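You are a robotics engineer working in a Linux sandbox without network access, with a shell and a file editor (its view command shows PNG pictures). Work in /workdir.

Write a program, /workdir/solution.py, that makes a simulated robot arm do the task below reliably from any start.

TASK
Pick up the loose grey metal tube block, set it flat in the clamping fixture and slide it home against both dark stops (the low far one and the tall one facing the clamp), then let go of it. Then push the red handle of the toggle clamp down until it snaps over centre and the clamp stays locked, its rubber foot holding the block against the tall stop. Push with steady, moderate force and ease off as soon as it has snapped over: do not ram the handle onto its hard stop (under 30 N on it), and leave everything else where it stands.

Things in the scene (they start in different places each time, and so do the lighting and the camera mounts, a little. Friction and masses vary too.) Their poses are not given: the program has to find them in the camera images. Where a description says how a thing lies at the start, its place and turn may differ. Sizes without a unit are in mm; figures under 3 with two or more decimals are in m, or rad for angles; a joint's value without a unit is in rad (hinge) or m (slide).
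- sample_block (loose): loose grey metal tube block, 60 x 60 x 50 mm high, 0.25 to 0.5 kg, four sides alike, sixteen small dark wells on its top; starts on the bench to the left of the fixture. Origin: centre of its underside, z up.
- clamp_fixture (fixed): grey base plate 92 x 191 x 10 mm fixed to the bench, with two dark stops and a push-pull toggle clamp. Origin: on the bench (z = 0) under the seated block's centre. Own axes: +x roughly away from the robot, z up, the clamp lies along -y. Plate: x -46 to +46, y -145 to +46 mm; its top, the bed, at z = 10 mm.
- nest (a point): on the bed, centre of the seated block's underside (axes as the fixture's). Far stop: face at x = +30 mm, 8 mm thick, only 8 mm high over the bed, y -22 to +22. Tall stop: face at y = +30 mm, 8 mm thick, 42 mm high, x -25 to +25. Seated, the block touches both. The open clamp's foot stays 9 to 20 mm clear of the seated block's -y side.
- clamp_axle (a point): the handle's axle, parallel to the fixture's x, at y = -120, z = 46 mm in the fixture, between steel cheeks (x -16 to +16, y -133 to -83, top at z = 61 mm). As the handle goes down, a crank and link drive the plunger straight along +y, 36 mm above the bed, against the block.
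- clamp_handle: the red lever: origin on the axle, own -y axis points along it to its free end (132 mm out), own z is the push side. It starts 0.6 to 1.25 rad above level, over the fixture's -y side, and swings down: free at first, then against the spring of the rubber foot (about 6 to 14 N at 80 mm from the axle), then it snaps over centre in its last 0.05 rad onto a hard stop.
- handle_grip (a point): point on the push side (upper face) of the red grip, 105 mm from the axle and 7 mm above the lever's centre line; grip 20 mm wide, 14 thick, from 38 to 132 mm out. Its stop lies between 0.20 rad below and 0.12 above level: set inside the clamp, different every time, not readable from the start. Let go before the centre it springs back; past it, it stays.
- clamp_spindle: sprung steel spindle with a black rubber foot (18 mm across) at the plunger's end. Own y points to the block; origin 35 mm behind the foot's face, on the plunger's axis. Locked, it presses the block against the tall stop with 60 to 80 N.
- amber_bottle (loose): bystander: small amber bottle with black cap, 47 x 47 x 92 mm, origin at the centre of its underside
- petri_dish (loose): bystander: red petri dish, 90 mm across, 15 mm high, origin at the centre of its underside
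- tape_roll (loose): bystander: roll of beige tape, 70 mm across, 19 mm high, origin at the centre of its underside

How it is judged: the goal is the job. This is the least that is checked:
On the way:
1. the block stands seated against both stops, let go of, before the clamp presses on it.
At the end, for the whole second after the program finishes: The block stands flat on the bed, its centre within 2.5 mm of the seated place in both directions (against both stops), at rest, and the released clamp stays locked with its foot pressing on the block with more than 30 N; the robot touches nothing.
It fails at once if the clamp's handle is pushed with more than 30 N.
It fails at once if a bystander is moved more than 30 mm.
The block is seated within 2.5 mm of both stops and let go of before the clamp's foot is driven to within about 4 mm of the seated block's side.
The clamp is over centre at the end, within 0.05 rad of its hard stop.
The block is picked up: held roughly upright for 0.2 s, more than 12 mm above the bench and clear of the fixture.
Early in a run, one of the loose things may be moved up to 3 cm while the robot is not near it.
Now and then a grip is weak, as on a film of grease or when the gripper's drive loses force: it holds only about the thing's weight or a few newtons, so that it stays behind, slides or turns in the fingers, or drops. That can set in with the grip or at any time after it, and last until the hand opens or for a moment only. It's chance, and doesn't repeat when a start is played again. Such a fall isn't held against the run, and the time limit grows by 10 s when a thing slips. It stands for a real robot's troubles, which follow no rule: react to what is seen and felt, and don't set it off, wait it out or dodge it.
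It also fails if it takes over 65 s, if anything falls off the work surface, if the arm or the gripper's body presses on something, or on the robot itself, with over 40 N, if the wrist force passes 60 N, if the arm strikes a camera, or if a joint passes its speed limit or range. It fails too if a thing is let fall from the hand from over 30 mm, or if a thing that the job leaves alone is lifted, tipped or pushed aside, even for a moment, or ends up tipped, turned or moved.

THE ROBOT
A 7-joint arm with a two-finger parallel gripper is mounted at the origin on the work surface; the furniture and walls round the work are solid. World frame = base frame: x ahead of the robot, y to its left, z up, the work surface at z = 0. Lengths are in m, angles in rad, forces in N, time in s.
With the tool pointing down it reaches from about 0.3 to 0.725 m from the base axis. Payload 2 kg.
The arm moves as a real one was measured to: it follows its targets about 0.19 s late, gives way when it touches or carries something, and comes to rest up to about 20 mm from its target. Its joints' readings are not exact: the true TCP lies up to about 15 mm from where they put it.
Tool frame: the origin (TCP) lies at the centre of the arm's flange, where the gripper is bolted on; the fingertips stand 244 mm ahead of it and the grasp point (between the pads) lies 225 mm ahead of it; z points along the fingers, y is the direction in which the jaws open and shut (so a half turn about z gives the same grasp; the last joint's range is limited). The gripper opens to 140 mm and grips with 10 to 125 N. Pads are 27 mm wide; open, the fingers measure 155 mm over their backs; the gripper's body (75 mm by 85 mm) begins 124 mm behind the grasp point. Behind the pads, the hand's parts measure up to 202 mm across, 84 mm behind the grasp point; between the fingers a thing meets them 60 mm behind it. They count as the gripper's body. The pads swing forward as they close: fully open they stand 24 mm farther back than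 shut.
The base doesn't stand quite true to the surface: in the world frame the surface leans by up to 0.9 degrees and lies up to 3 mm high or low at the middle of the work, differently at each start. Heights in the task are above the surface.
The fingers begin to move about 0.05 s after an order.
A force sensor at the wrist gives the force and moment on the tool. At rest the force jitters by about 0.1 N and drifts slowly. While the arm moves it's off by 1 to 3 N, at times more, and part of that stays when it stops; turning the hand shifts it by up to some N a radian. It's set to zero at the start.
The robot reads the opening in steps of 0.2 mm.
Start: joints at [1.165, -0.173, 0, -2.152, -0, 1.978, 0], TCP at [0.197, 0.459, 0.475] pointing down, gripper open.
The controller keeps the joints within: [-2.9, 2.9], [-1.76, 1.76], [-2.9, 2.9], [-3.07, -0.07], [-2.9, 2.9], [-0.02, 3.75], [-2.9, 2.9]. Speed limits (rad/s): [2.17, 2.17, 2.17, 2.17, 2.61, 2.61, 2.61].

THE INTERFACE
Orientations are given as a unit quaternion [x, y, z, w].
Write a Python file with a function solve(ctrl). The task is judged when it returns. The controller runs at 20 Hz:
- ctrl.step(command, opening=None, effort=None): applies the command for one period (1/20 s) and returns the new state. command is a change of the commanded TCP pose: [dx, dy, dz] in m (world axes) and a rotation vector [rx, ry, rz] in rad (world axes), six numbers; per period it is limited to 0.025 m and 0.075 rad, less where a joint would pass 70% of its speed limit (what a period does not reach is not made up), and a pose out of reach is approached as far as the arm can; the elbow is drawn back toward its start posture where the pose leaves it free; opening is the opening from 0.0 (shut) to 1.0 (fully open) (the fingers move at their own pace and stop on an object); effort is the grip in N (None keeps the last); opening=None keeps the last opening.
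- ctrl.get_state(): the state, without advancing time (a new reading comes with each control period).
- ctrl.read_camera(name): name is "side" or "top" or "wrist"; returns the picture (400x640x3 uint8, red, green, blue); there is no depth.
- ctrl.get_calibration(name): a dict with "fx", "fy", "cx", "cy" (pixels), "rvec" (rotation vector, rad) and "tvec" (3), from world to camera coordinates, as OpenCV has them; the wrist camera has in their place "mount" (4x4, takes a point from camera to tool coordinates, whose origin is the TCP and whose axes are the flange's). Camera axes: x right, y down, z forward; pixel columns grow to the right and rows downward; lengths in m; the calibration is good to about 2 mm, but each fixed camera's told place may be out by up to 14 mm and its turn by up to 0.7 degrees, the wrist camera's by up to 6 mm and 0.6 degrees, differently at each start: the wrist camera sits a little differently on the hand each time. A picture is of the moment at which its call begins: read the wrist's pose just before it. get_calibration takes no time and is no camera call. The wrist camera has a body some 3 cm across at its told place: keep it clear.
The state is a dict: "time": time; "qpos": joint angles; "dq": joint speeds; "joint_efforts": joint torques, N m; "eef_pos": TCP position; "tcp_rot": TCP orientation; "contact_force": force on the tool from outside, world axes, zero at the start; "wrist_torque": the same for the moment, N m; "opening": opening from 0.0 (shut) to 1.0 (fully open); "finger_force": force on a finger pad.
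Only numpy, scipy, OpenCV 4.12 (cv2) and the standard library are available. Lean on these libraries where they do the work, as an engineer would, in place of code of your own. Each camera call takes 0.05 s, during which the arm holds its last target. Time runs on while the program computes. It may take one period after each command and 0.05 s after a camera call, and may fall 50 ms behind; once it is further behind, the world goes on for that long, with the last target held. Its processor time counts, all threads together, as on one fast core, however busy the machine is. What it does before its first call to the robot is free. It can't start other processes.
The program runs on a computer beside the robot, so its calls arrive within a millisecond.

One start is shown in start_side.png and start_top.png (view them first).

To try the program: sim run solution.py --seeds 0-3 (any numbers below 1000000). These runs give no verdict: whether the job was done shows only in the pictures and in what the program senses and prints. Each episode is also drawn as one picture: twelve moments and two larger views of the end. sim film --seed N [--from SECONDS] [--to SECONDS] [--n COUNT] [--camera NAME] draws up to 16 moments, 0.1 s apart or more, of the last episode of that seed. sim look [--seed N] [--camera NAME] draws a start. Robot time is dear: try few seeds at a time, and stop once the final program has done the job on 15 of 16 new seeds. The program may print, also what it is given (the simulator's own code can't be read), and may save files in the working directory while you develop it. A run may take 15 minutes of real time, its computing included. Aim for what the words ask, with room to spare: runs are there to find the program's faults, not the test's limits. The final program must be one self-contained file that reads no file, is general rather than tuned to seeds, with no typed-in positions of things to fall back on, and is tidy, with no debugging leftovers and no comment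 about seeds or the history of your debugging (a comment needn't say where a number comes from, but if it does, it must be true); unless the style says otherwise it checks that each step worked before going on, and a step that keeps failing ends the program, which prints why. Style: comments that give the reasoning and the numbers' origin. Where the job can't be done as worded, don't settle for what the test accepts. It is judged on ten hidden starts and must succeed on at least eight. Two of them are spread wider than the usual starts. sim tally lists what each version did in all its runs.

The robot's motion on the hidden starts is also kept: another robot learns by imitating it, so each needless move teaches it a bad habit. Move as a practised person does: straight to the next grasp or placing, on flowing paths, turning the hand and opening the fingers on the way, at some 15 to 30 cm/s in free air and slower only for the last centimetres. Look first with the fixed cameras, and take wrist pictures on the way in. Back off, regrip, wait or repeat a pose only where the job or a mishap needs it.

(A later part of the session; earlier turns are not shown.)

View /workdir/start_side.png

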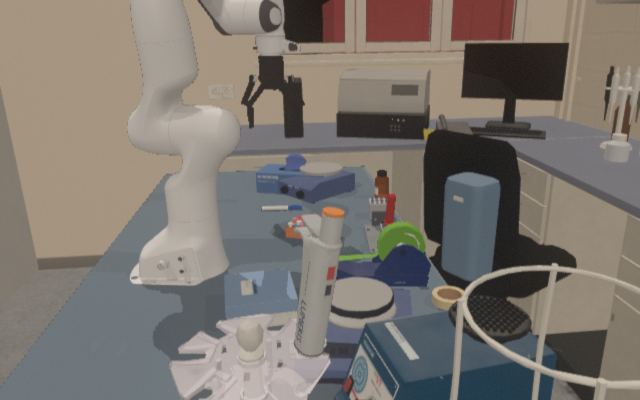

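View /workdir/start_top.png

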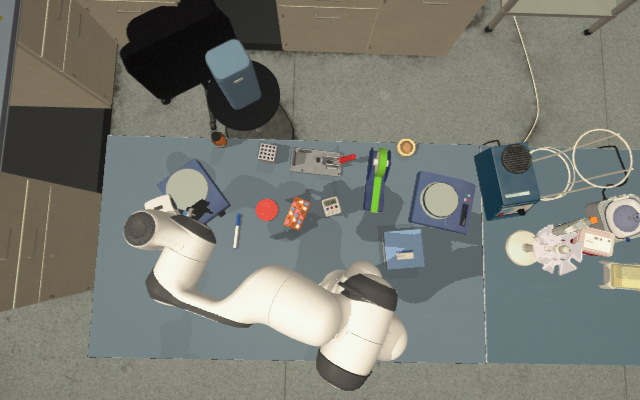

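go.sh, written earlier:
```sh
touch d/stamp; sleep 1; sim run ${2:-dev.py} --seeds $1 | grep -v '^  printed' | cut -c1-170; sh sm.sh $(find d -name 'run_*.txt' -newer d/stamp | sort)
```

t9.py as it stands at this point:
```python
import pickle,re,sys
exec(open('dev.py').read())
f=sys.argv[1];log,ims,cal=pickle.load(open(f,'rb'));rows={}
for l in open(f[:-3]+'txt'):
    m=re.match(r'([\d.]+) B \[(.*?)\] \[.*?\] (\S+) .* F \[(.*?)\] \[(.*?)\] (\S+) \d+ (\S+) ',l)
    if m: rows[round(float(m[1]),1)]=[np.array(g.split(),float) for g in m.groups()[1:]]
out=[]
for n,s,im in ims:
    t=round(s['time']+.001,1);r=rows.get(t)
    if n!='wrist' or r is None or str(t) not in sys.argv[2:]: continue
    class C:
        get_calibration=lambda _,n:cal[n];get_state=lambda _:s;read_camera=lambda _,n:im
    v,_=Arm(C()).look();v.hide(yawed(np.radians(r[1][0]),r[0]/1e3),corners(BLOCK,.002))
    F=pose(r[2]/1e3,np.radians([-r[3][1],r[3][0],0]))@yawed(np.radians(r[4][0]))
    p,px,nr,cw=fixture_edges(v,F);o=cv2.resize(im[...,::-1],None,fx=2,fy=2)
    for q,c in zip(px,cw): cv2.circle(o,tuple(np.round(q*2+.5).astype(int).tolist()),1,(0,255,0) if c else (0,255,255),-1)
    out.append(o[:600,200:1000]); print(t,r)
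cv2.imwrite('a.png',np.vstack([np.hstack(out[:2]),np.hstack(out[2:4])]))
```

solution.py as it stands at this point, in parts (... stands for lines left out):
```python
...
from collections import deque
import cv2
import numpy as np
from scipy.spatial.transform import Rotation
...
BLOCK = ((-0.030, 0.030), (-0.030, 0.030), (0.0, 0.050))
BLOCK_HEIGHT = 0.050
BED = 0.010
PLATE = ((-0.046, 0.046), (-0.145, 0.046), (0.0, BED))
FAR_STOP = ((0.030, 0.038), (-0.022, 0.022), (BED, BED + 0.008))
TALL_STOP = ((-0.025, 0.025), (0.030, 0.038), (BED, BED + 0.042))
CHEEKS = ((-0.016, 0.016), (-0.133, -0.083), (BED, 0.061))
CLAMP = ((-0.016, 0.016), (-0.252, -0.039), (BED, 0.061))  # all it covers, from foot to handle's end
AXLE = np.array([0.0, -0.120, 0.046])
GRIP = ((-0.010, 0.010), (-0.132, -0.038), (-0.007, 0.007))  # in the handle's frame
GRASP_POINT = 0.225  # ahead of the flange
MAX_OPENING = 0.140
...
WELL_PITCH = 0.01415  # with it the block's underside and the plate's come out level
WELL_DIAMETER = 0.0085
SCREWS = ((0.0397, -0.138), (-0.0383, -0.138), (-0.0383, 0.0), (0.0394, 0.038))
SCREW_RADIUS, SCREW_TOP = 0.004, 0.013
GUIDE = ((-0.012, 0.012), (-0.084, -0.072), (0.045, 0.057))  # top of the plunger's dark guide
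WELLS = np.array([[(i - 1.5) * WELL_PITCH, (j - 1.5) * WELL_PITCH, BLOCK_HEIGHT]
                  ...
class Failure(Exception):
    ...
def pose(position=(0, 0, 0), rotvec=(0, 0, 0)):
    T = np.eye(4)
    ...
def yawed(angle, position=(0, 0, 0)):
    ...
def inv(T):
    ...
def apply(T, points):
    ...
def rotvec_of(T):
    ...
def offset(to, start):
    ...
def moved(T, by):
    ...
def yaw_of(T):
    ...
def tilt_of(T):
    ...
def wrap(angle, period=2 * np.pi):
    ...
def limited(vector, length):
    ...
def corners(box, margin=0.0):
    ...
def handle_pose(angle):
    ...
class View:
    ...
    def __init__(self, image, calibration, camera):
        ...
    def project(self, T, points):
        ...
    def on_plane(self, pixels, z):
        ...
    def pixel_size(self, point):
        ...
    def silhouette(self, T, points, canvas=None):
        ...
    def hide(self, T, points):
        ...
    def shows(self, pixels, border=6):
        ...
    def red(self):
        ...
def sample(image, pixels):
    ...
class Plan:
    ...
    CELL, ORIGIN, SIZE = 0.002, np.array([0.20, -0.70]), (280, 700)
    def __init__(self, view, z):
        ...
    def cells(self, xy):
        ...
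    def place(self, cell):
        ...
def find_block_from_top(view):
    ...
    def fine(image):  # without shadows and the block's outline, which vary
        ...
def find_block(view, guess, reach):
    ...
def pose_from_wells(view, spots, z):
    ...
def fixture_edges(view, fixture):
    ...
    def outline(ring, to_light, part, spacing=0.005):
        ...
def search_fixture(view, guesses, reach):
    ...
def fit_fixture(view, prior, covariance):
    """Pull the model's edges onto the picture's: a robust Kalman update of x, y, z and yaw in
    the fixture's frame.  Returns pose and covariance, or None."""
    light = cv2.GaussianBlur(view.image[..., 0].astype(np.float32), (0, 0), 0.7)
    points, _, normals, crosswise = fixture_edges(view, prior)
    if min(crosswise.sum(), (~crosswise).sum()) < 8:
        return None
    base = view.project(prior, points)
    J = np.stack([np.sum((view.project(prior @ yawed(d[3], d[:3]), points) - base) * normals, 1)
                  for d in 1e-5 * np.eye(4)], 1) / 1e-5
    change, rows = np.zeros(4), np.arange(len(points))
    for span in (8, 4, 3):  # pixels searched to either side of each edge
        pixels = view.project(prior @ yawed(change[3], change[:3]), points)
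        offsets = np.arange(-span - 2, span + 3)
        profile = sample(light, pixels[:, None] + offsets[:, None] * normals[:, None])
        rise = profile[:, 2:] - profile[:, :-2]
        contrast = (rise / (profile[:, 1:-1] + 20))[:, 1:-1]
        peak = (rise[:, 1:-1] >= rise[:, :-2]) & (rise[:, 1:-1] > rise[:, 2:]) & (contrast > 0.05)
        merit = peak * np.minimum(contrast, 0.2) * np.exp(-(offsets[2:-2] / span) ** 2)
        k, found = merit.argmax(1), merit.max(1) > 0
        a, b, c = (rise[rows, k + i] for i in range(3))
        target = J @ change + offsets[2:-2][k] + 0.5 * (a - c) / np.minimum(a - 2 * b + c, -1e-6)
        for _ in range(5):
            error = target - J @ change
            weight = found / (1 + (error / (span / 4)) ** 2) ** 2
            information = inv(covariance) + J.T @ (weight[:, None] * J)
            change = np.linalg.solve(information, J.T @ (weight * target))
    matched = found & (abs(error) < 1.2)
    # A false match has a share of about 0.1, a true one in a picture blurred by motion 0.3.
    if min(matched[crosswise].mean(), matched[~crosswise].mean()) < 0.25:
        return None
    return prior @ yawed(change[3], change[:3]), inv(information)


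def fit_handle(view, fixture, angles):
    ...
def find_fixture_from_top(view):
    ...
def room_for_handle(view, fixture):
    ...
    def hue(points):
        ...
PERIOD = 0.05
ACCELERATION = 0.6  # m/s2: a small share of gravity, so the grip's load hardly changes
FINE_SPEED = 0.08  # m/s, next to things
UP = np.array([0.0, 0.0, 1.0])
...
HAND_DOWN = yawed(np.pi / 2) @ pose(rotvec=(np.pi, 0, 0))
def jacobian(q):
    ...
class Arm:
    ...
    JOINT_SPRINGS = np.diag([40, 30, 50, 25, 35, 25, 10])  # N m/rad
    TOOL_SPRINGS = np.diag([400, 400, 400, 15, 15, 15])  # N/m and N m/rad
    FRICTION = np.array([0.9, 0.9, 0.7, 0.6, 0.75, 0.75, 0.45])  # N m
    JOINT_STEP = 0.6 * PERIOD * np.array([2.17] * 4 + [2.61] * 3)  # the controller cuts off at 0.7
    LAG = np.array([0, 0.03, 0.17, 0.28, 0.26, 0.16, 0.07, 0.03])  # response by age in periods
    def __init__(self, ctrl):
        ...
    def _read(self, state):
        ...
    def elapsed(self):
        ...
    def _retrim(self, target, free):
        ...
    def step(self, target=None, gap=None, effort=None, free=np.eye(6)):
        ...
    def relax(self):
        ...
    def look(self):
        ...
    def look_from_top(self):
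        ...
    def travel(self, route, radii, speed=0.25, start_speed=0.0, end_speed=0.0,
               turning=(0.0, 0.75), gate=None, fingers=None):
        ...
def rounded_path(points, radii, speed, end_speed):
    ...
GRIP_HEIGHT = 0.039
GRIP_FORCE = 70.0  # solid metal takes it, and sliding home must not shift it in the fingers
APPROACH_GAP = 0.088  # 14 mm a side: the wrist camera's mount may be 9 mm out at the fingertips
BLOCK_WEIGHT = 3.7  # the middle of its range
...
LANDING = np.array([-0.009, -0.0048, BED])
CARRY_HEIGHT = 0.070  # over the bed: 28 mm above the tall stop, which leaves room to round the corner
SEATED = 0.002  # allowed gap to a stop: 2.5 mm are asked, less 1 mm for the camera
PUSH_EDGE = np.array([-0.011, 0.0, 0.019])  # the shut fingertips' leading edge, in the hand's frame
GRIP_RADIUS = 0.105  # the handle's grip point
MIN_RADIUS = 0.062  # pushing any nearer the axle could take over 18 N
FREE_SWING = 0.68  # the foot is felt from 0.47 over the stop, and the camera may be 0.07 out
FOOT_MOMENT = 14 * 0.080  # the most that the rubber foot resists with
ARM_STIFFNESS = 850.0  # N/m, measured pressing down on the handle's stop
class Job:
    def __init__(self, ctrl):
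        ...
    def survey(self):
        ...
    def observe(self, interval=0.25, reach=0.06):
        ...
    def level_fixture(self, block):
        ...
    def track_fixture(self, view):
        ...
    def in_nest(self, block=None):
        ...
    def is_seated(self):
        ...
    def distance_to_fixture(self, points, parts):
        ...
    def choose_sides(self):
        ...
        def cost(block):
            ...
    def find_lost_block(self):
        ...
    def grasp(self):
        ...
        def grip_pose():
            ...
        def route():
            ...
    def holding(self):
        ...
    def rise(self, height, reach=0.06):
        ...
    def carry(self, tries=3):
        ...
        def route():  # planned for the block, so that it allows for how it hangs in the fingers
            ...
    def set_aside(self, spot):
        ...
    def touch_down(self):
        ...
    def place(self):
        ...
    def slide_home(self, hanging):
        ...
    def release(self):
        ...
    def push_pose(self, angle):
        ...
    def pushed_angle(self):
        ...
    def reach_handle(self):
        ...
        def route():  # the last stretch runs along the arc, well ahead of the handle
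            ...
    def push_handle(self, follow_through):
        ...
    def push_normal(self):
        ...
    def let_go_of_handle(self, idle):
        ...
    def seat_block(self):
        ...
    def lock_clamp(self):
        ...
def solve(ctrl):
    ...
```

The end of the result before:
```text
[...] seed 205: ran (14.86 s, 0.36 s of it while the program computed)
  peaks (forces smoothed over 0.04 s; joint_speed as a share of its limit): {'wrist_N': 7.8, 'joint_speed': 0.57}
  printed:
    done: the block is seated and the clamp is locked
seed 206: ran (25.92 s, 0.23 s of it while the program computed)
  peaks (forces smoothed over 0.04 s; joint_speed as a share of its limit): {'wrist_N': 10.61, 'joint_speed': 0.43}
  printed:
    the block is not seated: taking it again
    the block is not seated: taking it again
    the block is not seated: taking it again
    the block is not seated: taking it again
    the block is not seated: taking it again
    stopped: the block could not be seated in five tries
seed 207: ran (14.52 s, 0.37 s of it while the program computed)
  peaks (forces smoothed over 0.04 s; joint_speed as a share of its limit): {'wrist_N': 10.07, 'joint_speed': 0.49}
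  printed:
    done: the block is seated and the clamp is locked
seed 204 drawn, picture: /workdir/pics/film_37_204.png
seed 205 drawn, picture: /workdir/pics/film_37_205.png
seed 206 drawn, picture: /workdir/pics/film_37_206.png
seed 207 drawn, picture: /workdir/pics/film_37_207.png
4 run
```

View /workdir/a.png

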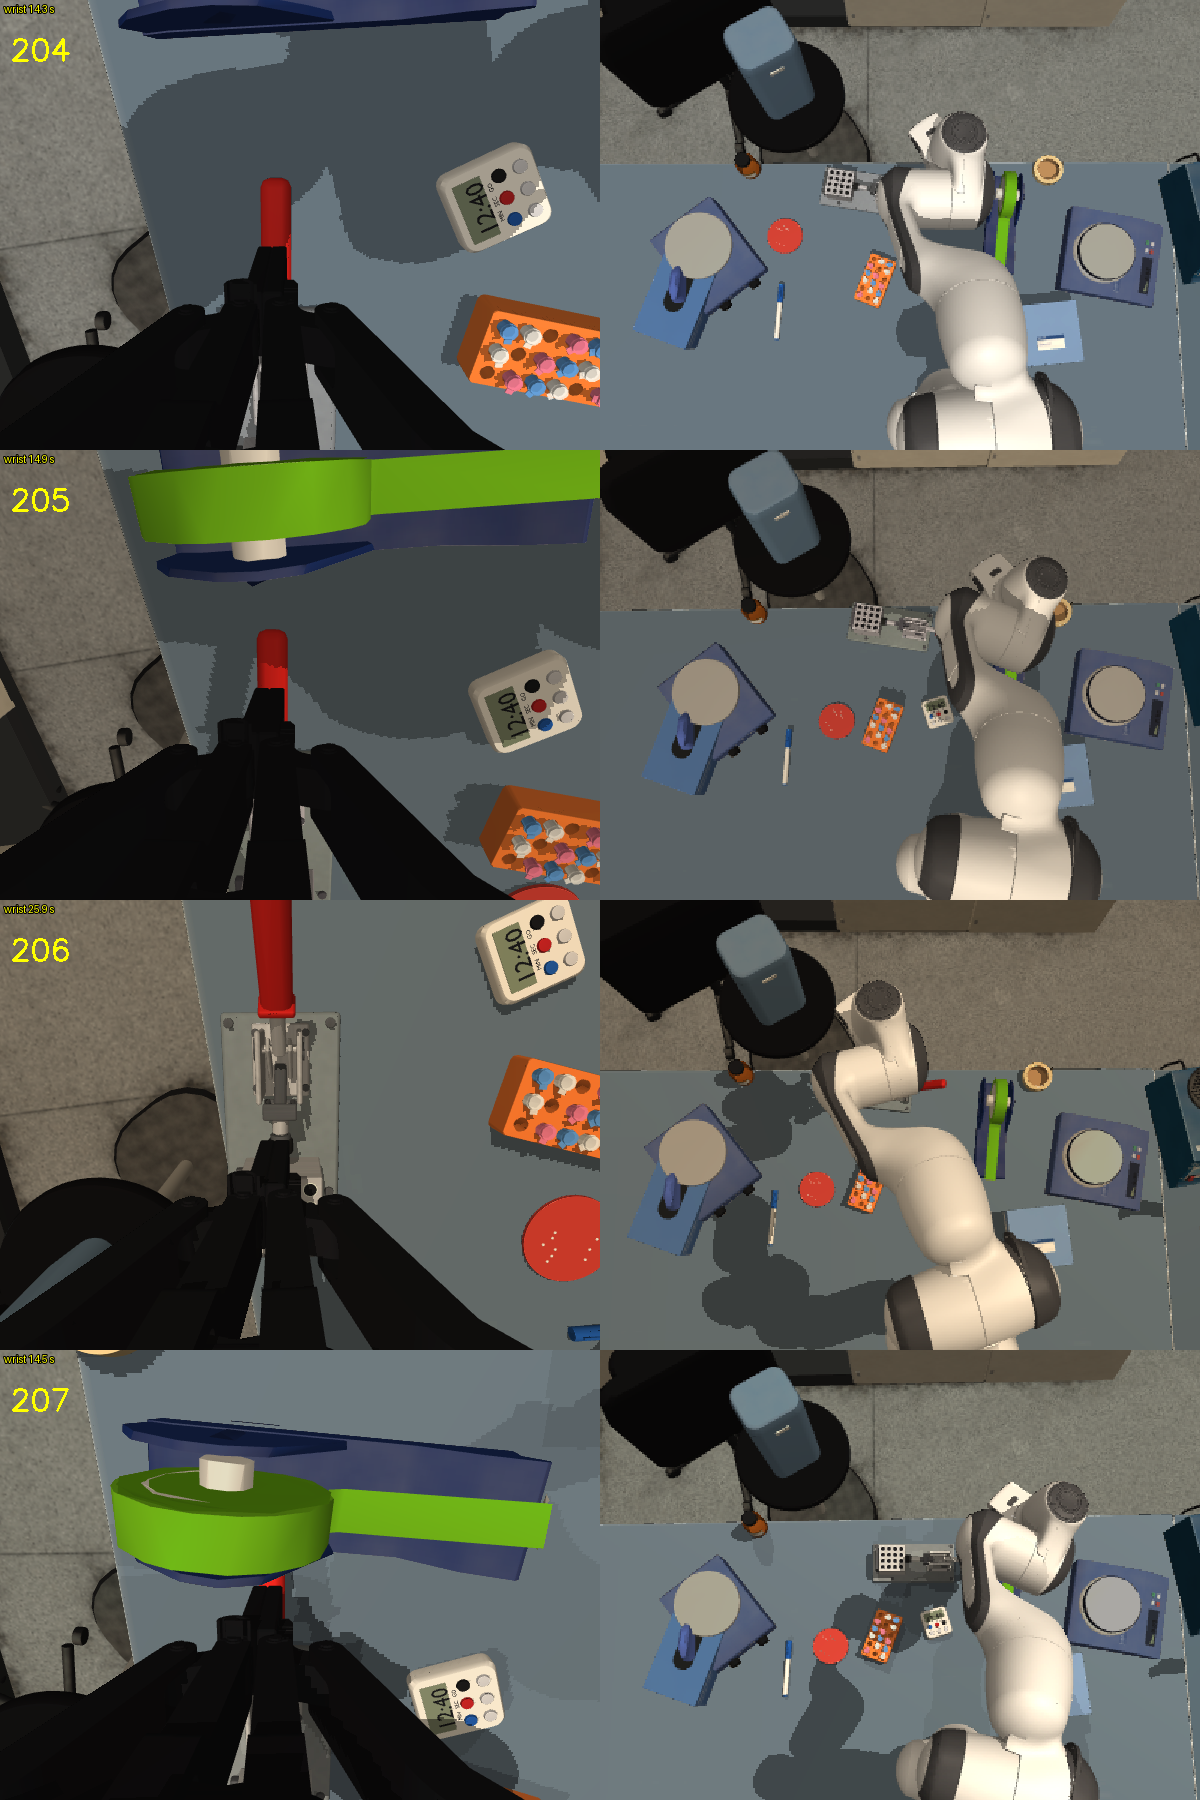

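```bash
cd /workdir && sh go.sh 206 >o.txt; head -14 o.txt; f=$(ls -t d/run_*.txt | head -1); echo $f; grep -v slide $f | cut -c1-220 | sed -n '8,75p'; grep slide $f | head -30
```

```text
seed 206: ran (25.98 s, 0.33 s of it while the program computed)
  peaks (forces smoothed over 0.04 s; joint_speed as a share of its limit): {'wrist_N': 10.9, 'joint_speed': 0.43}
    the block is not seated: taking it again
    the block is not seated: taking it again
    the block is not seated: taking it again
    the block is not seated: taking it again
    the block is not seated: taking it again
    stopped: the block could not be seated in five tries
    d/run_27_9458 end 24.60
seed 206 drawn, picture: /workdir/pics/film_38_206.png
1 run
== d/run_27_9458.txt
top [400. 356.   0.] [ 0. -0.] -25.0 [499.6 202.3  -0. ] [0. 0.] -6.0 0.875 0.105;search 0.0;search 0.0;search 0.0;search 0.656;touch 5.3;touch 9.65;touch 14.05;touch 18.45;touch 22.9;
5.30 slide [7.4 6.3] [-0.2  0.7] 3.7 [0. 0.] [False False]
d/run_27_9458.txt
search 0.0
0.60 B [424.1 360.1   2.5] [-1.8 -0.7] -25.4 inhand [ 236.3   -0.5 -241.3] [-1.4 -1.5] -2.0 F [499.6 202.3   2.9] [-1.4 -0.5] -6.0 0 0.00 rel [-91.6 149.  -10. ] [-0.4 -0.3] -19.4
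search 0.0
0.85 B [423.5 359.6   3.1] [-1.7 -0.7] -25.4 inhand [ 187.9   -1.9 -226.1] [-1.2 -1.1] -1.6 F [499.6 202.3   3.5] [-1.5 -0.6] -6.0 0 0.00 rel [-92.1 148.5 -10. ] [-0.2 -0.1] -19.3
search 0.6565167307218296
1.10 B [422.9 359.    2.6] [-1.4 -0.3] -25.5 inhand [ 126.9   -2.1 -207.9] [-0.9 -0.2] -1.0 F [519.8 202.2   5.2] [-1.5 -0.4] -7.7 28 0.96 rel [-117.1  142.3  -11.3] [0.1 0.2] -17.8
1.35 B [422.8 358.8   1.3] [-1.9 -0.2] -25.5 inhand [  67.9   -0.5 -189.8] [-0.9  0.1] -0.4 F [519.8 201.5   4.5] [-1.7 -0.3] -7.6 48 0.79 rel [-117.   143.   -11.3] [-0.2  0.1] -17.8
1.60 B [420.8 359.5   0.7] [-1.3 -0.3] -25.3 inhand [  17.6    1.4 -155.6] [-0.   0.3] 0.3 F [518.4 202.4   4.5] [-1.5 -0.3] -7.7 50 0.85 rel [-117.7  142.8  -12.1] [0.2 0. ] -17.6
1.85 B [419.7 360.1   0.7] [-1.8 -0.3] -25.2 inhand [  -1.7   -1.6 -105.5] [-0.3 -0.1] 0.3 F [517.3 203.    4.1] [-1.7 -0.3] -7.6 49 0.84 rel [-117.5  142.9  -11.4] [-0.2 -0. ] -17.7
2.10 B [418.7 360.6   1.7] [-1.7 -0.3] -25.1 inhand [ -4.2  -0.5 -68.9] [ 0.2 -0.3] 0.1 F [516.5 203.6   4.4] [-1.7 -0.3] -7.5 44 0.66 rel [-117.5  142.9  -10.7] [-0. -0.] -17.6
2.35 B [418.3 360.7   2.2] [-1.6 -0.3] -25.1 inhand [ -0.6  -0.8 -50.3] [0.2 0. ] 0.1 F [516.1 203.8   4.6] [-1.6 -0.3] -7.5 36 0.69 rel [-117.4  142.8  -10.4] [0. 0.] -17.7
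2.60 B [418.3 360.8   2.5] [-1.8 -0.2] -25.1 inhand [ -1.2   1.1 -38.9] [-0.  -0.2] 0.1 F [516.1 204.    4.5] [-1.7 -0.3] -7.5 31 0.61 rel [-117.5  142.6   -9.8] [-0.1  0. ] -17.6
2.95 B [417.9 361.6   3.2] [-1.9 -0.3] -24.6 inhand [ -0.1   0.5 -38.1] [-0.2 -0.2] 0.6 F [516.3 203.9   4.4] [-1.7 -0.3] -7.6 29 0.62 rel [-118.4  143.3   -9. ] [-0.2 -0. ] -17.0
3.20 B [417.9 361.6   3.9] [-1.9 -0.3] -24.6 inhand [ -0.2   0.5 -38.2] [-0.2 -0.2] 0.6 F [516.7 204.    4.5] [-1.7 -0.3] -7.6 30 0.60 rel [-118.7  143.1   -8.3] [-0.1 -0.1] -16.9
3.45 B [419.2 361.8  28.3] [-1.7  0. ] -24.0 inhand [ -0.1   0.5 -38.2] [-0.3 -0.2] 0.6 F [517.4 203.2   5.3] [-1.7 -0.3] -7.5 42 0.69 rel [-117.4  144.7   15.2] [-0.   0.3] -16.5
3.70 B [429.3 344.1  77. ] [-1.8 -0.2] -21.6 inhand [ -0.1   0.4 -38.1] [-0.3 -0.1] 0.5 F [519.4 201.5   4.3] [-1.7 -0.3] -7.4 50 0.65 rel [-105.6  130.4   64.7] [-0.1  0. ] -14.1
3.95 B [457.5 296.4  92. ] [-1.9 -0.5] -14.9 inhand [ -0.2   0.5 -38.2] [-0.2 -0.2] 0.6 F [520.4 200.2   2.9] [-1.7 -0.3] -7.3 48 0.69 rel [-71.9  88.2  80.5] [-0.1 -0.2] -7.6
4.20 B [484.6 236.7  87. ] [-1.6 -0.1] -8.8 inhand [ -0.1   0.5 -38.1] [-0.4 -0.2] 0.5 F [520.1 200.3   1.3] [-1.7 -0.3] -7.2 18 0.67 rel [-37.3  32.3  76.5] [0.1 0.2] -1.6
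4.45 B [502.1 203.2  79.9] [-1.6 -0.7] -7.5 inhand [ -0.1   0.5 -38.1] [-0.4 -0.2] 0.6 F [519.5 200.6   0.9] [-1.7 -0.3] -7.4 19 0.42 rel [-15.2   1.   69.4] [ 0.2 -0.4] -0.1
4.70 B [507.2 196.8  54.2] [-1.8 -0.1] -7.3 inhand [ -0.    0.6 -38.1] [-0.5 -0.2] 0.5 F [518.9 200.8   1. ] [-1.7 -0.3] -7.4 28 0.32 rel [-9.5 -5.  43.5] [-0.1  0.1] 0.1
4.95 B [507.4 197.5  31.5] [-1.6 -0.2] -7.4 inhand [ -0.1   0.6 -38.2] [-0.4 -0.3] 0.5 F [518.9 200.8   1. ] [-1.7 -0.3] -7.4 14 0.21 rel [-10.1  -4.5  20.8] [0.1 0.1] 0.0
5.25 B [509.7 196.5  14. ] [-1.5  0.5] -7.5 inhand [ -0.2  -0.1 -42.9] [-0.2  0.5] 0.5 F [518.6 202.3   2. ] [-1.7 -0.3] -7.4 26 0.27 rel [-7.7 -6.8  2.3] [0.1 0.8] -0.1
touch 5.3
5.65 B [512.3 200.3  14. ] [-1.7  0. ] -7.4 inhand [ -0.2  -0.1 -42.9] [-0.2  0.6] 0.5 F [518.8 202.6   2.1] [-1.7 -0.3] -7.4 22 0.32 rel [-5.8 -3.   2. ] [0.  0.3] -0.0
6.20 B [517.4 201.3  13.9] [-1.8  0.3] -7.3 inhand [ -1.6  -2.6 -43.1] [0.  1.3] 0.5 F [518.5 202.7   1.9] [-1.7 -0.3] -7.3 25 0.28 rel [-0.5 -1.4  2. ] [-0.1  0.5] 0.0
6.45 B [517.4 201.3  14.2] [-1.7  0.2] -7.3 inhand [ -0.5  -2.7 -44. ] [-0.   1.2] 0.4 F [518.5 202.5   2.1] [-1.7 -0.3] -7.3 25 0.28 rel [-0.6 -1.3  2.2] [-0.   0.5] 0.0
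6.70 B [518.  200.7  15. ] [-1.8  0.2] -7.3 inhand [ -0.3  -2.  -70.6] [-0.5  0.9] -0.1 F [519.1 202.    2.5] [-1.7 -0.3] -7.4 31 0.26 rel [-0.5 -1.3  2.5] [-0.2  0.4] 0.1
6.95 B [518.4 198.1  14.5] [-1.8  0.5] -7.5 inhand [  -1.7   17.7 -126.8] [-0.5  0.9] 0.1 F [519.1 202.    2.5] [-1.7 -0.3] -7.4 51 0.06 rel [ 0.2 -3.9  2. ] [-0.1  0.8] -0.1
sides 0.1019863919286743 [127.3  31.7]
sides 89.89595494981775 [66.  0.]
sides 179.89801360807132 [127.3  31.7]
sides 90.10404505018226 [66.  0.]
7.20 B [518.6 199.3  12.3] [-1.9  0.4] -7.5 inhand [  -7.3   54.8 -157.2] [-0.1  1.2] 0.5 F [519.1 202.    2.5] [-1.7 -0.3] -7.4 55 0.18 rel [ 0.2 -2.7 -0.2] [-0.2  0.7] -0.1
7.45 B [518.6 200.1  12. ] [-1.6  0.8] -7.4 inhand [   1.7   34.7 -140.1] [0.1 1.3] -0.5 F [519.5 199.5   0.4] [-1.7 -0.3] -7.5 57 0.51 rel [-0.7  0.6  1.6] [-0.  1.] 0.0
7.70 B [518.6 200.5  12.4] [-1.9  0.4] -7.4 inhand [   6.5    7.4 -100. ] [-0.4  0.2] -0.4 F [519.4 200.1   0.2] [-1.7 -0.3] -7.5 35 0.37 rel [-0.5  0.3  2.2] [-0.3  0.7] 0.0
7.95 B [518.  200.9  13.3] [-1.6  0.1] -7.3 inhand [  1.8   1.8 -71. ] [-0.1 -0.4] -0.2 F [519.4 200.1   0.2] [-1.7 -0.3] -7.5 18 0.22 rel [-1.1  0.7  3.1] [0.1 0.4] 0.2
8.20 B [518.  201.   13.4] [-1.9  0. ] -7.3 inhand [ -0.8   0.3 -64.9] [-0.1 -0.4] -0.2 F [519.1 201.6   1.1] [-1.7 -0.3] -7.5 19 0.37 rel [-0.6 -0.7  2.3] [-0.2  0.3] 0.1
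8.45 B [517.6 201.   13.5] [-1.7  0.3] -7.3 inhand [ -0.9  -0.  -48. ] [0.1 0. ] 0.2 F [519.1 201.6   1.1] [-1.7 -0.3] -7.5 25 0.20 rel [-1.  -0.7  2.4] [-0.   0.5] 0.2
8.85 B [517.6 201.1  14.5] [-1.8  0.3] -7.2 inhand [ -0.3   0.4 -37.6] [-0.1  0. ] 0.2 F [518.8 202.3   1.9] [-1.7 -0.3] -7.4 10 0.50 rel [-0.6 -1.2  2.6] [-0.2  0.5] 0.2
9.10 B [516.5 201.   15.4] [-1.7  0.2] -7.2 inhand [ -0.4   0.4 -37.6] [-0. -0.] 0.3 F [518.8 202.3   2.2] [-1.7 -0.3] -7.4 12 0.42 rel [-1.7 -1.4  3.3] [-0.   0.5] 0.2
9.60 B [508.4 198.5  14. ] [-1.7  0.1] -7.4 inhand [ -0.4   0.3 -37.5] [-0.1  0.2] 0.3 F [518.8 202.4   2.1] [-1.7 -0.3] -7.4 24 0.33 rel [-9.5 -5.1  2.2] [-0.   0.3] -0.1
touch 9.65
10.00 B [511.7 201.7  14.3] [-1.9 -0.2] -7.3 inhand [ -0.4   0.3 -37.6] [-0.1  0.1] 0.3 F [519.  202.5   2.3] [-1.7 -0.3] -7.4 22 0.36 rel [-6.7 -1.5  2.2] [-0.2  0. ] 0.0
10.50 B [517.8 201.3  13.8] [-1.9  0.1] -7.2 inhand [ -1.7  -1.1 -38.5] [0.  0.7] 0.3 F [518.6 202.4   2. ] [-1.7 -0.3] -7.3 25 0.44 rel [-0.4 -1.2  1.9] [-0.2  0.4] 0.1
10.75 B [517.6 200.9  14.3] [-1.7  0.3] -7.2 inhand [ -1.1  -1.1 -39.4] [0.1 0.9] 0.3 F [518.6 202.5   2.2] [-1.7 -0.3] -7.3 25 0.44 rel [-0.5 -1.6  2.1] [-0.   0.6] 0.1
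11.00 B [518.1 200.5  15.2] [-1.8  0.3] -7.3 inhand [ -0.3  -2.  -66.3] [-0.5  0.8] 0.3 F [519.2 201.9   2.7] [-1.7 -0.3] -7.4 31 0.29 rel [-0.5 -1.4  2.5] [-0.1  0.6] 0.1
11.25 B [518.5 198.3  14.3] [-1.7  0.3] -7.4 inhand [  -1.2   14.8 -124.3] [-0.4  0.7] 0.1 F [519.2 201.9   2.7] [-1.7 -0.3] -7.4 51 0.06 rel [ 0.2 -3.5  1.6] [-0.1  0.6] -0.0
sides 0.008855062696655418 [127.5  31.6]
sides 89.9905506704302 [66.2  0. ]
sides 179.99114493730335 [127.5  31.6]
sides 90.00944932956979 [66.2  0. ]
11.50 B [518.7 199.5  12.2] [-1.8  0. ] -7.4 inhand [  -7.9   52.1 -156.7] [0.1 0.7] 0.5 F [519.2 201.9   2.7] [-1.7 -0.3] -7.4 55 0.22 rel [ 0.2 -2.4 -0.5] [-0.1  0.3] -0.0
11.75 B [518.8 200.2  12. ] [-1.8  0.4] -7.4 inhand [   1.4   31.8 -138.9] [-0.  1.] -0.4 F [519.5 199.3   0.5] [-1.7 -0.3] -7.5 57 0.51 rel [-0.5  0.9  1.6] [-0.1  0.7] 0.0
12.00 B [518.8 200.1  12.6] [-2.   0.5] -7.4 inhand [  6.    6.1 -97.6] [-0.4  0.5] -0.3 F [519.5 199.9   0.2] [-1.7 -0.3] -7.5 35 0.43 rel [-0.3  0.2  2.4] [-0.4  0.7] 0.1
12.25 B [518.2 200.8  13.2] [-1.8  0. ] -7.3 inhand [  1.7   2.2 -70.2] [-0.2 -0.2] -0.1 F [519.1 200.4   1.1] [-1.7 -0.3] -7.4 19 0.53 rel [-0.6  0.4  2.2] [-0.1  0.3] 0.1
12.50 B [518.1 200.8  13.4] [-1.8  0.1] -7.3 inhand [ -1.7   0.9 -59.6] [ 0.  -0.1] -0.1 F [518.9 200.7   1.1] [-1.7 -0.3] -7.4 18 0.50 rel [-0.5  0.1  2.2] [-0.2  0.4] 0.1
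12.75 B [517.9 200.9  13.6] [-1.9  0.3] -7.3 inhand [ -0.9   1.2 -43. ] [-0.1  0. ] -0.1 F [518.7 201.9   1.2] [-1.7 -0.3] -7.3 13 0.38 rel [-0.3 -1.   2.4] [-0.2  0.5] 0.1
13.15 B [518.  201.1  14.4] [-2.1  0.2] -7.2 inhand [ -0.1   1.2 -38.4] [-0.4 -0.1] -0.0 F [518.8 202.3   2. ] [-1.7 -0.3] -7.3 10 0.50 rel [-0.3 -1.2  2.4] [-0.4  0.4] 0.1
13.40 B [516.7 201.   15.2] [-2.   0.2] -7.2 inhand [ -0.1   1.2 -38.4] [-0.4 -0.1] -0.0 F [518.8 202.3   2.2] [-1.7 -0.3] -7.4 22 0.27 rel [-1.6 -1.5  3. ] [-0.3  0.4] 0.1
13.65 B [513.2 201.3  20.6] [-1.8 -0.1] -7.5 inhand [ -0.1   1.1 -38.4] [-0.4 -0. ] -0.0 F [518.8 202.1   2. ] [-1.7 -0.3] -7.3 10 0.50 rel [-4.9 -1.3  8.8] [-0.1  0.1] -0.2
14.00 B [508.1 198.4  13.9] [-1.7 -0.1] -7.4 inhand [ -0.1   1.2 -38.4] [-0.4 -0. ] -0.0 F [518.9 202.3   2. ] [-1.7 -0.3] -7.4 26 0.38 rel [-9.8 -5.1  2.2] [0.  0.1] -0.0
touch 14.05
14.40 B [512.1 201.3  14.1] [-2.  -0.2] -7.3 inhand [ -0.1   1.1 -38.4] [-0.4  0. ] -0.0 F [519.1 202.4   2.2] [-1.7 -0.3] -7.4 22 0.41 rel [-6.4 -1.8  2.1] [-0.3  0. ] 0.0
14.90 B [517.7 200.9  13.9] [-1.8  0.4] -7.3 inhand [ -1.6   0.1 -38.9] [-0.2  0.6] 0.1 F [518.7 202.4   1.9] [-1.7 -0.3] -7.3 26 0.42 rel [-0.5 -1.5  2.1] [-0.2  0.6] 0.0
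15.15 B [517.7 200.8  14.3] [-1.9  0.3] -7.3 inhand [ -1.1   0.3 -40.2] [-0.3  0.6] 0.1 F [518.7 202.3   2.3] [-1.7 -0.3] -7.4 25 0.32 rel [-0.5 -1.5  2. ] [-0.2  0.6] 0.0
15.40 B [518.  200.2  15.2] [-1.7  0.5] -7.4 inhand [ -1.2  -0.4 -67.7] [-0.4  0.7] 0.1 F [519.2 201.8   2.7] [-1.7 -0.3] -7.4 31 0.26 rel [-0.7 -1.7  2.6] [-0.1  0.8] 0.1
15.65 B [518.5 198.   14.5] [-1.8  0.6] -7.5 inhand [  -1.    15.8 -125.1] [-0.6  0.7] 0.0 F [519.2 201.8   2.7] [-1.7 -0.3] -7.4 51 0.08 rel [ 0.1 -3.8  1.9] [-0.2  0.8] -0.1
sides 0.09375617200645084 [127.4  31.7]
5.30 slide [7.4 6.3] [-0.2  0.7] 3.7 [0. 0.] [False False]
5.35 slide [7.3 5.9] [0.3 0.8] 3.8 [0.8 0.8] [False False]
5.40 slide [7.1 5.7] [0.4 0.8] 3.8 [1.2 1.2] [False False]
5.45 slide [7. 5.] [-0.2  0.2] 3.4 [1.6 1.6] [False False]
5.50 slide [6.9 4.8] [-0.   0.7] 3.3 [2. 2.] [False False]
5.55 slide [6.7 4.5] [0.4 1.4] 4.3 [2.4 2.4] [False False]
5.60 slide [6.3 3.8] [0.1 0.9] 2.4 [2.8 2.8] [False False]
5.70 slide [4.8 1.4] [0.8 0.5] 2.4 [3.2 3.2] [False False]
5.75 slide [3.8 0.9] [0.4 1.8] 0.7 [4. 4.] [False False]
5.80 slide [2.1 0.8] [1. 2.] 3.5 [4.4 4.4] [False False]
5.85 slide [0.6 0.7] [1.  2.6] 3.4 [4.8 4.8] [False False]
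5.90 slide [0.2 0.6] [3.2 3.9] 4.6 [5.2 5.2] [False False]
5.95 slide [0.2 0.6] [3.7 4.5] 4.4 [5.6 5.6] [False  True]
6.00 slide [0.1 0.5] [4.4 5. ] 4.8 [6.  5.6] [ True  True]
9.65 slide [9.1 4.7] [ 0.6 -0. ] 3.7 [0. 0.] [False False]
9.70 slide [9.  4.6] [0.8 0.4] 3.8 [0.8 0.8] [False False]
9.75 slide [9.  4.6] [1.  0.5] 3.7 [1.2 1.2] [False False]
9.80 slide [9.  4.6] [0.4 0.9] 4.4 [1.6 1.6] [False False]
9.85 slide [8.8 4.4] [0.7 1. ] 3.2 [2. 2.] [False False]
9.90 slide [8.4 3.8] [0.8 1. ] 2.9 [2.4 2.4] [False False]
9.95 slide [7.6 2.8] [0.7 0.1] 2.7 [2.8 2.8] [False False]
10.05 slide [5.7 1. ] [2.8 2.5] 6.3 [3.2 3.2] [False False]
10.10 slide [4.4 1.2] [1.7 1.6] 3.3 [4. 4.] [False False]
10.15 slide [2.9 1.1] [2.  2.6] 3.8 [4.4 4.4] [False False]
10.20 slide [1.2 1.1] [1.9 3. ] 3.4 [4.8 4.8] [False False]
10.25 slide [0.4 1. ] [4.  4.2] 4.0 [5.2 5.2] [False  True]
10.30 slide [0.4 1. ] [4.5 4.6] 4.1 [5.6 5.2] [ True  True]
14.05 slide [9.4 4.8] [0.4 0.4] 3.6 [0. 0.] [False False]
14.10 slide [9.1 4.6] [0.7 0.7] 2.9 [0.8 0.8] [False False]
14.15 slide [9.1 4.6] [0.8 0.5] 3.6 [1.2 1.2] [False False]
```

```bash
cd /workdir && python3 t9.py d/run_27_9458.pkl 5.0 6.5 7.0 7.5
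```

View /workdir/a.png

```text
5.0 [array([507.4, 197.5,  31.5]), array([-7.4]), array([518.9, 200.8,   1. ]), array([-1.7, -0.3]), array([-7.4]), array([0.2])]
6.5 [array([517.4, 201.3,  14.2]), array([-7.3]), array([518.5, 202.5,   2.1]), array([-1.7, -0.3]), array([-7.3]), array([0.3])]
7.0 [array([518.4, 198.1,  14.5]), array([-7.5]), array([519.1, 202. ,   2.5]), array([-1.7, -0.3]), array([-7.4]), array([0.1])]
7.5 [array([518.6, 200.1,  12. ]), array([-7.4]), array([519.5, 199.5,   0.4]), array([-1.7, -0.3]), array([-7.5]), array([0.5])]
```

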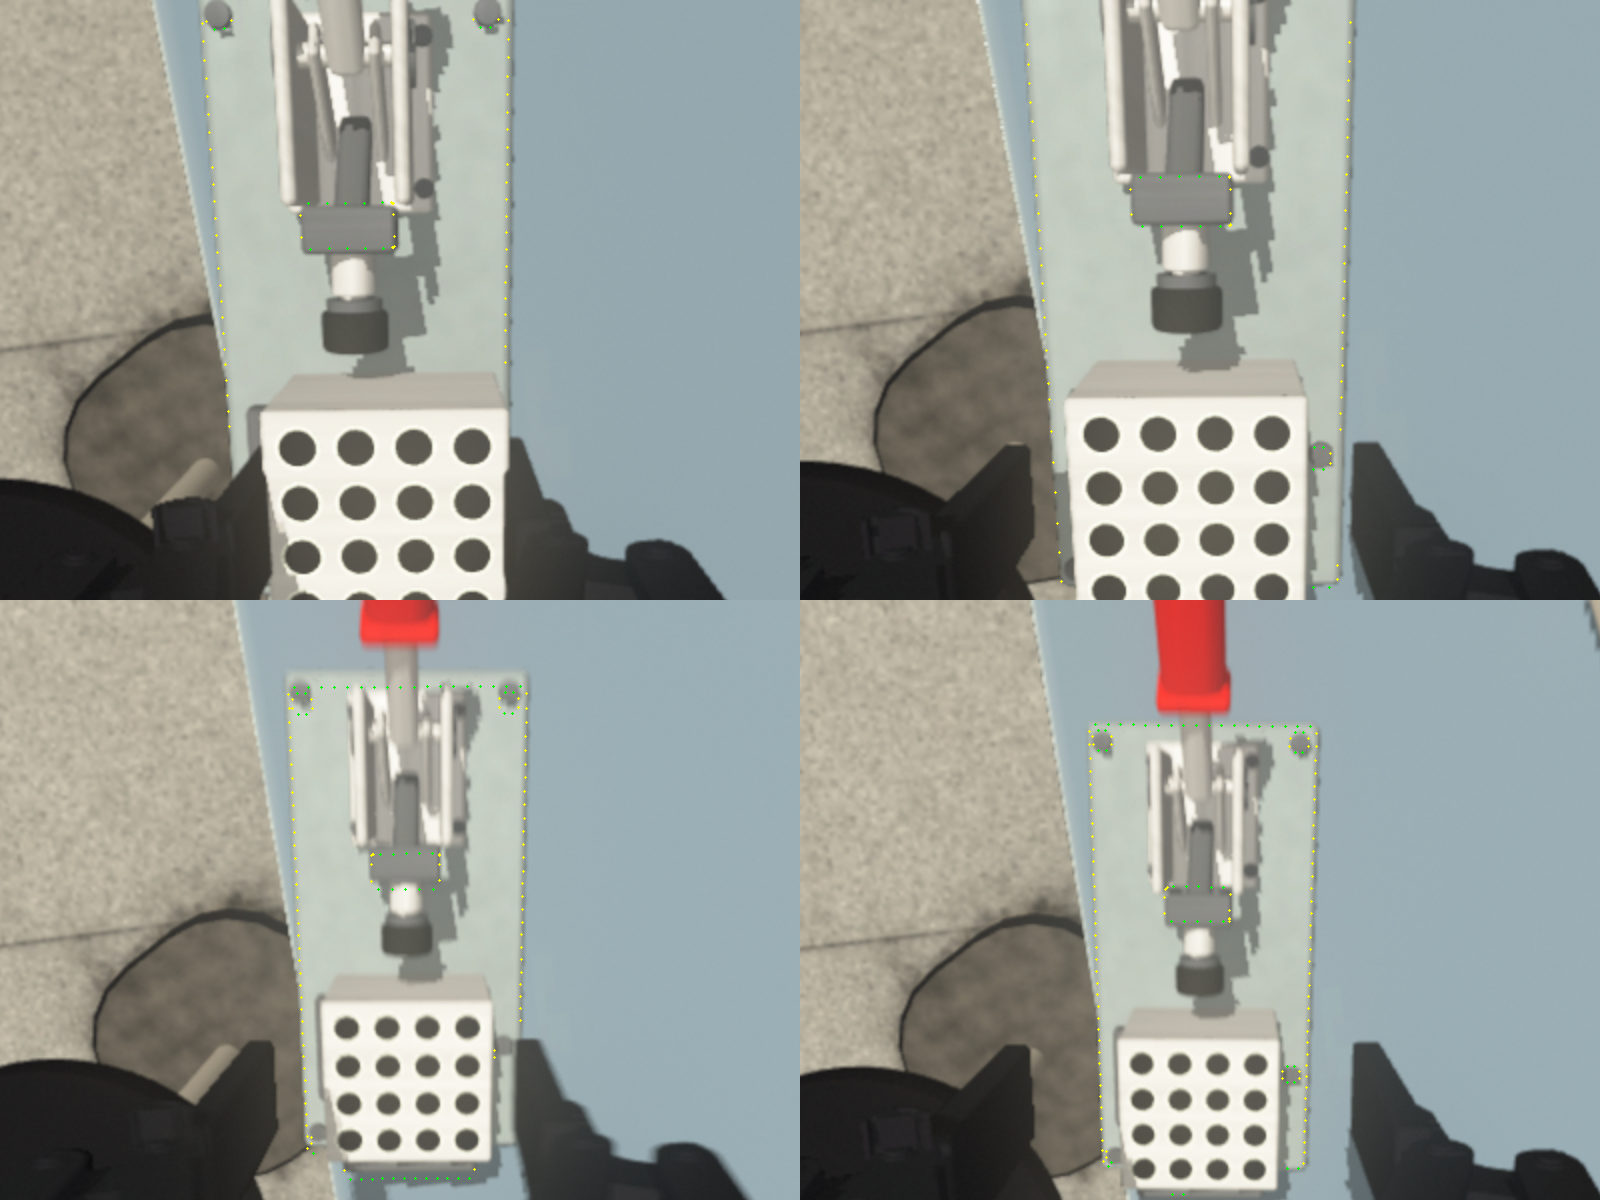

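```bash
cd /workdir && cat > t10.py <<'EOF'
import pickle,re,sys
src=open('dev.py').read().replace("    matched = found &","    fit_fixture.d=(points,pixels,normals,crosswise,found,error,target-J@change+0,change)\n    matched = found &")
exec(src)
f=sys.argv[1];log,ims,cal=pickle.load(open(f,'rb'));rows={}
for l in open(f[:-3]+'txt'):
    m=re.match(r'([\d.]+) B \[(.*?)\] \[.*?\] (\S+) .* F \[(.*?)\] \[(.*?)\] (\S+) \d+ (\S+) ',l)
    if m: rows[round(float(m[1])+.001,1)]=[np.array(g.split(),float) for g in m.groups()[1:]]
out=[]
for n,s,im in ims:
    t=round(s['time']+.001,1);r=rows.get(t)
    if n!='wrist' or r is None or str(t) not in sys.argv[2:]: continue
    class C:
        get_calibration=lambda _,n:cal[n];get_state=lambda _:s;read_camera=lambda _,n:im
    v,_=Arm(C()).look();v.hide(yawed(np.radians(r[1][0]),r[0]/1e3),corners(BLOCK,.002))
    F=pose(r[2]/1e3,np.radians([-r[3][1],r[3][0],0]))@yawed(np.radians(r[4][0]))
    fit=fit_fixture(v,F,np.diag([.0015,.0015,.0015,.003])**2);p,px,nr,cw,fo,er,_,ch=fit_fixture.d
    print(t,ch*1e3,fit_fixture.q)
    for i in np.where(cw)[0]: print('  ',p[i]*1e3,px[i],nr[i],fo[i],er[i].round(1))
    o=cv2.resize(im[...,::-1],None,fx=5,fy=5,interpolation=cv2.INTER_CUBIC)
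    for q,nn,e,g in zip(px,nr,er,fo):
        a=tuple(np.round(q*5+2).astype(int).tolist());cv2.circle(o,a,2,(0,255,0) if g else (0,0,255),-1)
        if g: cv2.line(o,a,tuple(np.round((q+nn*e)*5+2).astype(int).tolist()),(255,0,0))
    cv2.imwrite('a.png',o[:1550,950:1950])
EOF
python3 t10.py d/run_27_9458.pkl 6.5
```

View /workdir/a.png

```text
6.5 [ 0.1  0.1  0.3 -0.9] (28, 0.25)
   [-42.7  45.2  10. ] [364.  293.5] [-0. -1.] True 3.3
   [-37.7  45.2  10. ] [356.3 293.5] [-0. -1.] True 2.7
   [-36.8   3.7  13. ] [356.3 234.8] [-0.4  0.9] True -1.8
   [-39.8   3.7  13. ] [361.2 234.7] [0.4 0.9] True -1.0
   [-39.8  -3.7  13. ] [361.4 223.4] [ 0.4 -0.9] True 2.9
   [-36.8  -3.7  13. ] [356.5 223.4] [-0.4 -0.9] True 1.9
   [-22.6  37.7  52. ] [335.9 315.4] [0. 1.] True 1.5
   [-18.5  37.7  52. ] [328.5 315.4] [0. 1.] True 2.4
   [-14.4  37.7  52. ] [321.1 315.5] [0. 1.] True 0.6
   [-10.3  37.7  52. ] [313.6 315.5] [0. 1.] True 1.2
   [-6.2 37.7 52. ] [306.2 315.5] [0. 1.] True 1.6
   [-2.1 37.7 52. ] [298.8 315.6] [0. 1.] True 2.3
   [ 2.1 37.7 52. ] [291.4 315.6] [0. 1.] True 0.4
   [ 6.2 37.7 52. ] [284.  315.7] [0. 1.] True 1.3
   [10.3 37.7 52. ] [276.5 315.7] [0. 1.] False -8.8
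   [14.4 37.7 52. ] [269.1 315.7] [0. 1.] False -6452391.9
   [18.5 37.7 52. ] [261.7 315.8] [0. 1.] False -9095820.9
   [22.6 37.7 52. ] [254.3 315.8] [0. 1.] False -11364847.9
   [ -9.4 -72.3  57. ] [309.5 112.7] [0. 1.] True 0.1
   [ -4.7 -72.3  57. ] [299.7 112.8] [0. 1.] True -0.1
   [  0.  -72.3  57. ] [289.9 112.8] [0. 1.] True 2.1
   [  4.7 -72.3  57. ] [280.2 112.9] [0. 1.] True -0.0
   [  9.4 -72.3  57. ] [270.4 113. ] [0. 1.] True -0.5
   [  9.4 -83.7  57. ] [269.6  88.2] [-0. -1.] False -2.7
   [  4.7 -83.7  57. ] [279.5  88.2] [-0. -1.] True 2.7
   [  0.  -83.7  57. ] [289.4  88.1] [-0. -1.] False -2.8
   [ -4.7 -83.7  57. ] [299.3  88.1] [-0. -1.] False -2.3
   [ -9.4 -83.7  57. ] [309.2  88. ] [-0. -1.] True 2.3
```

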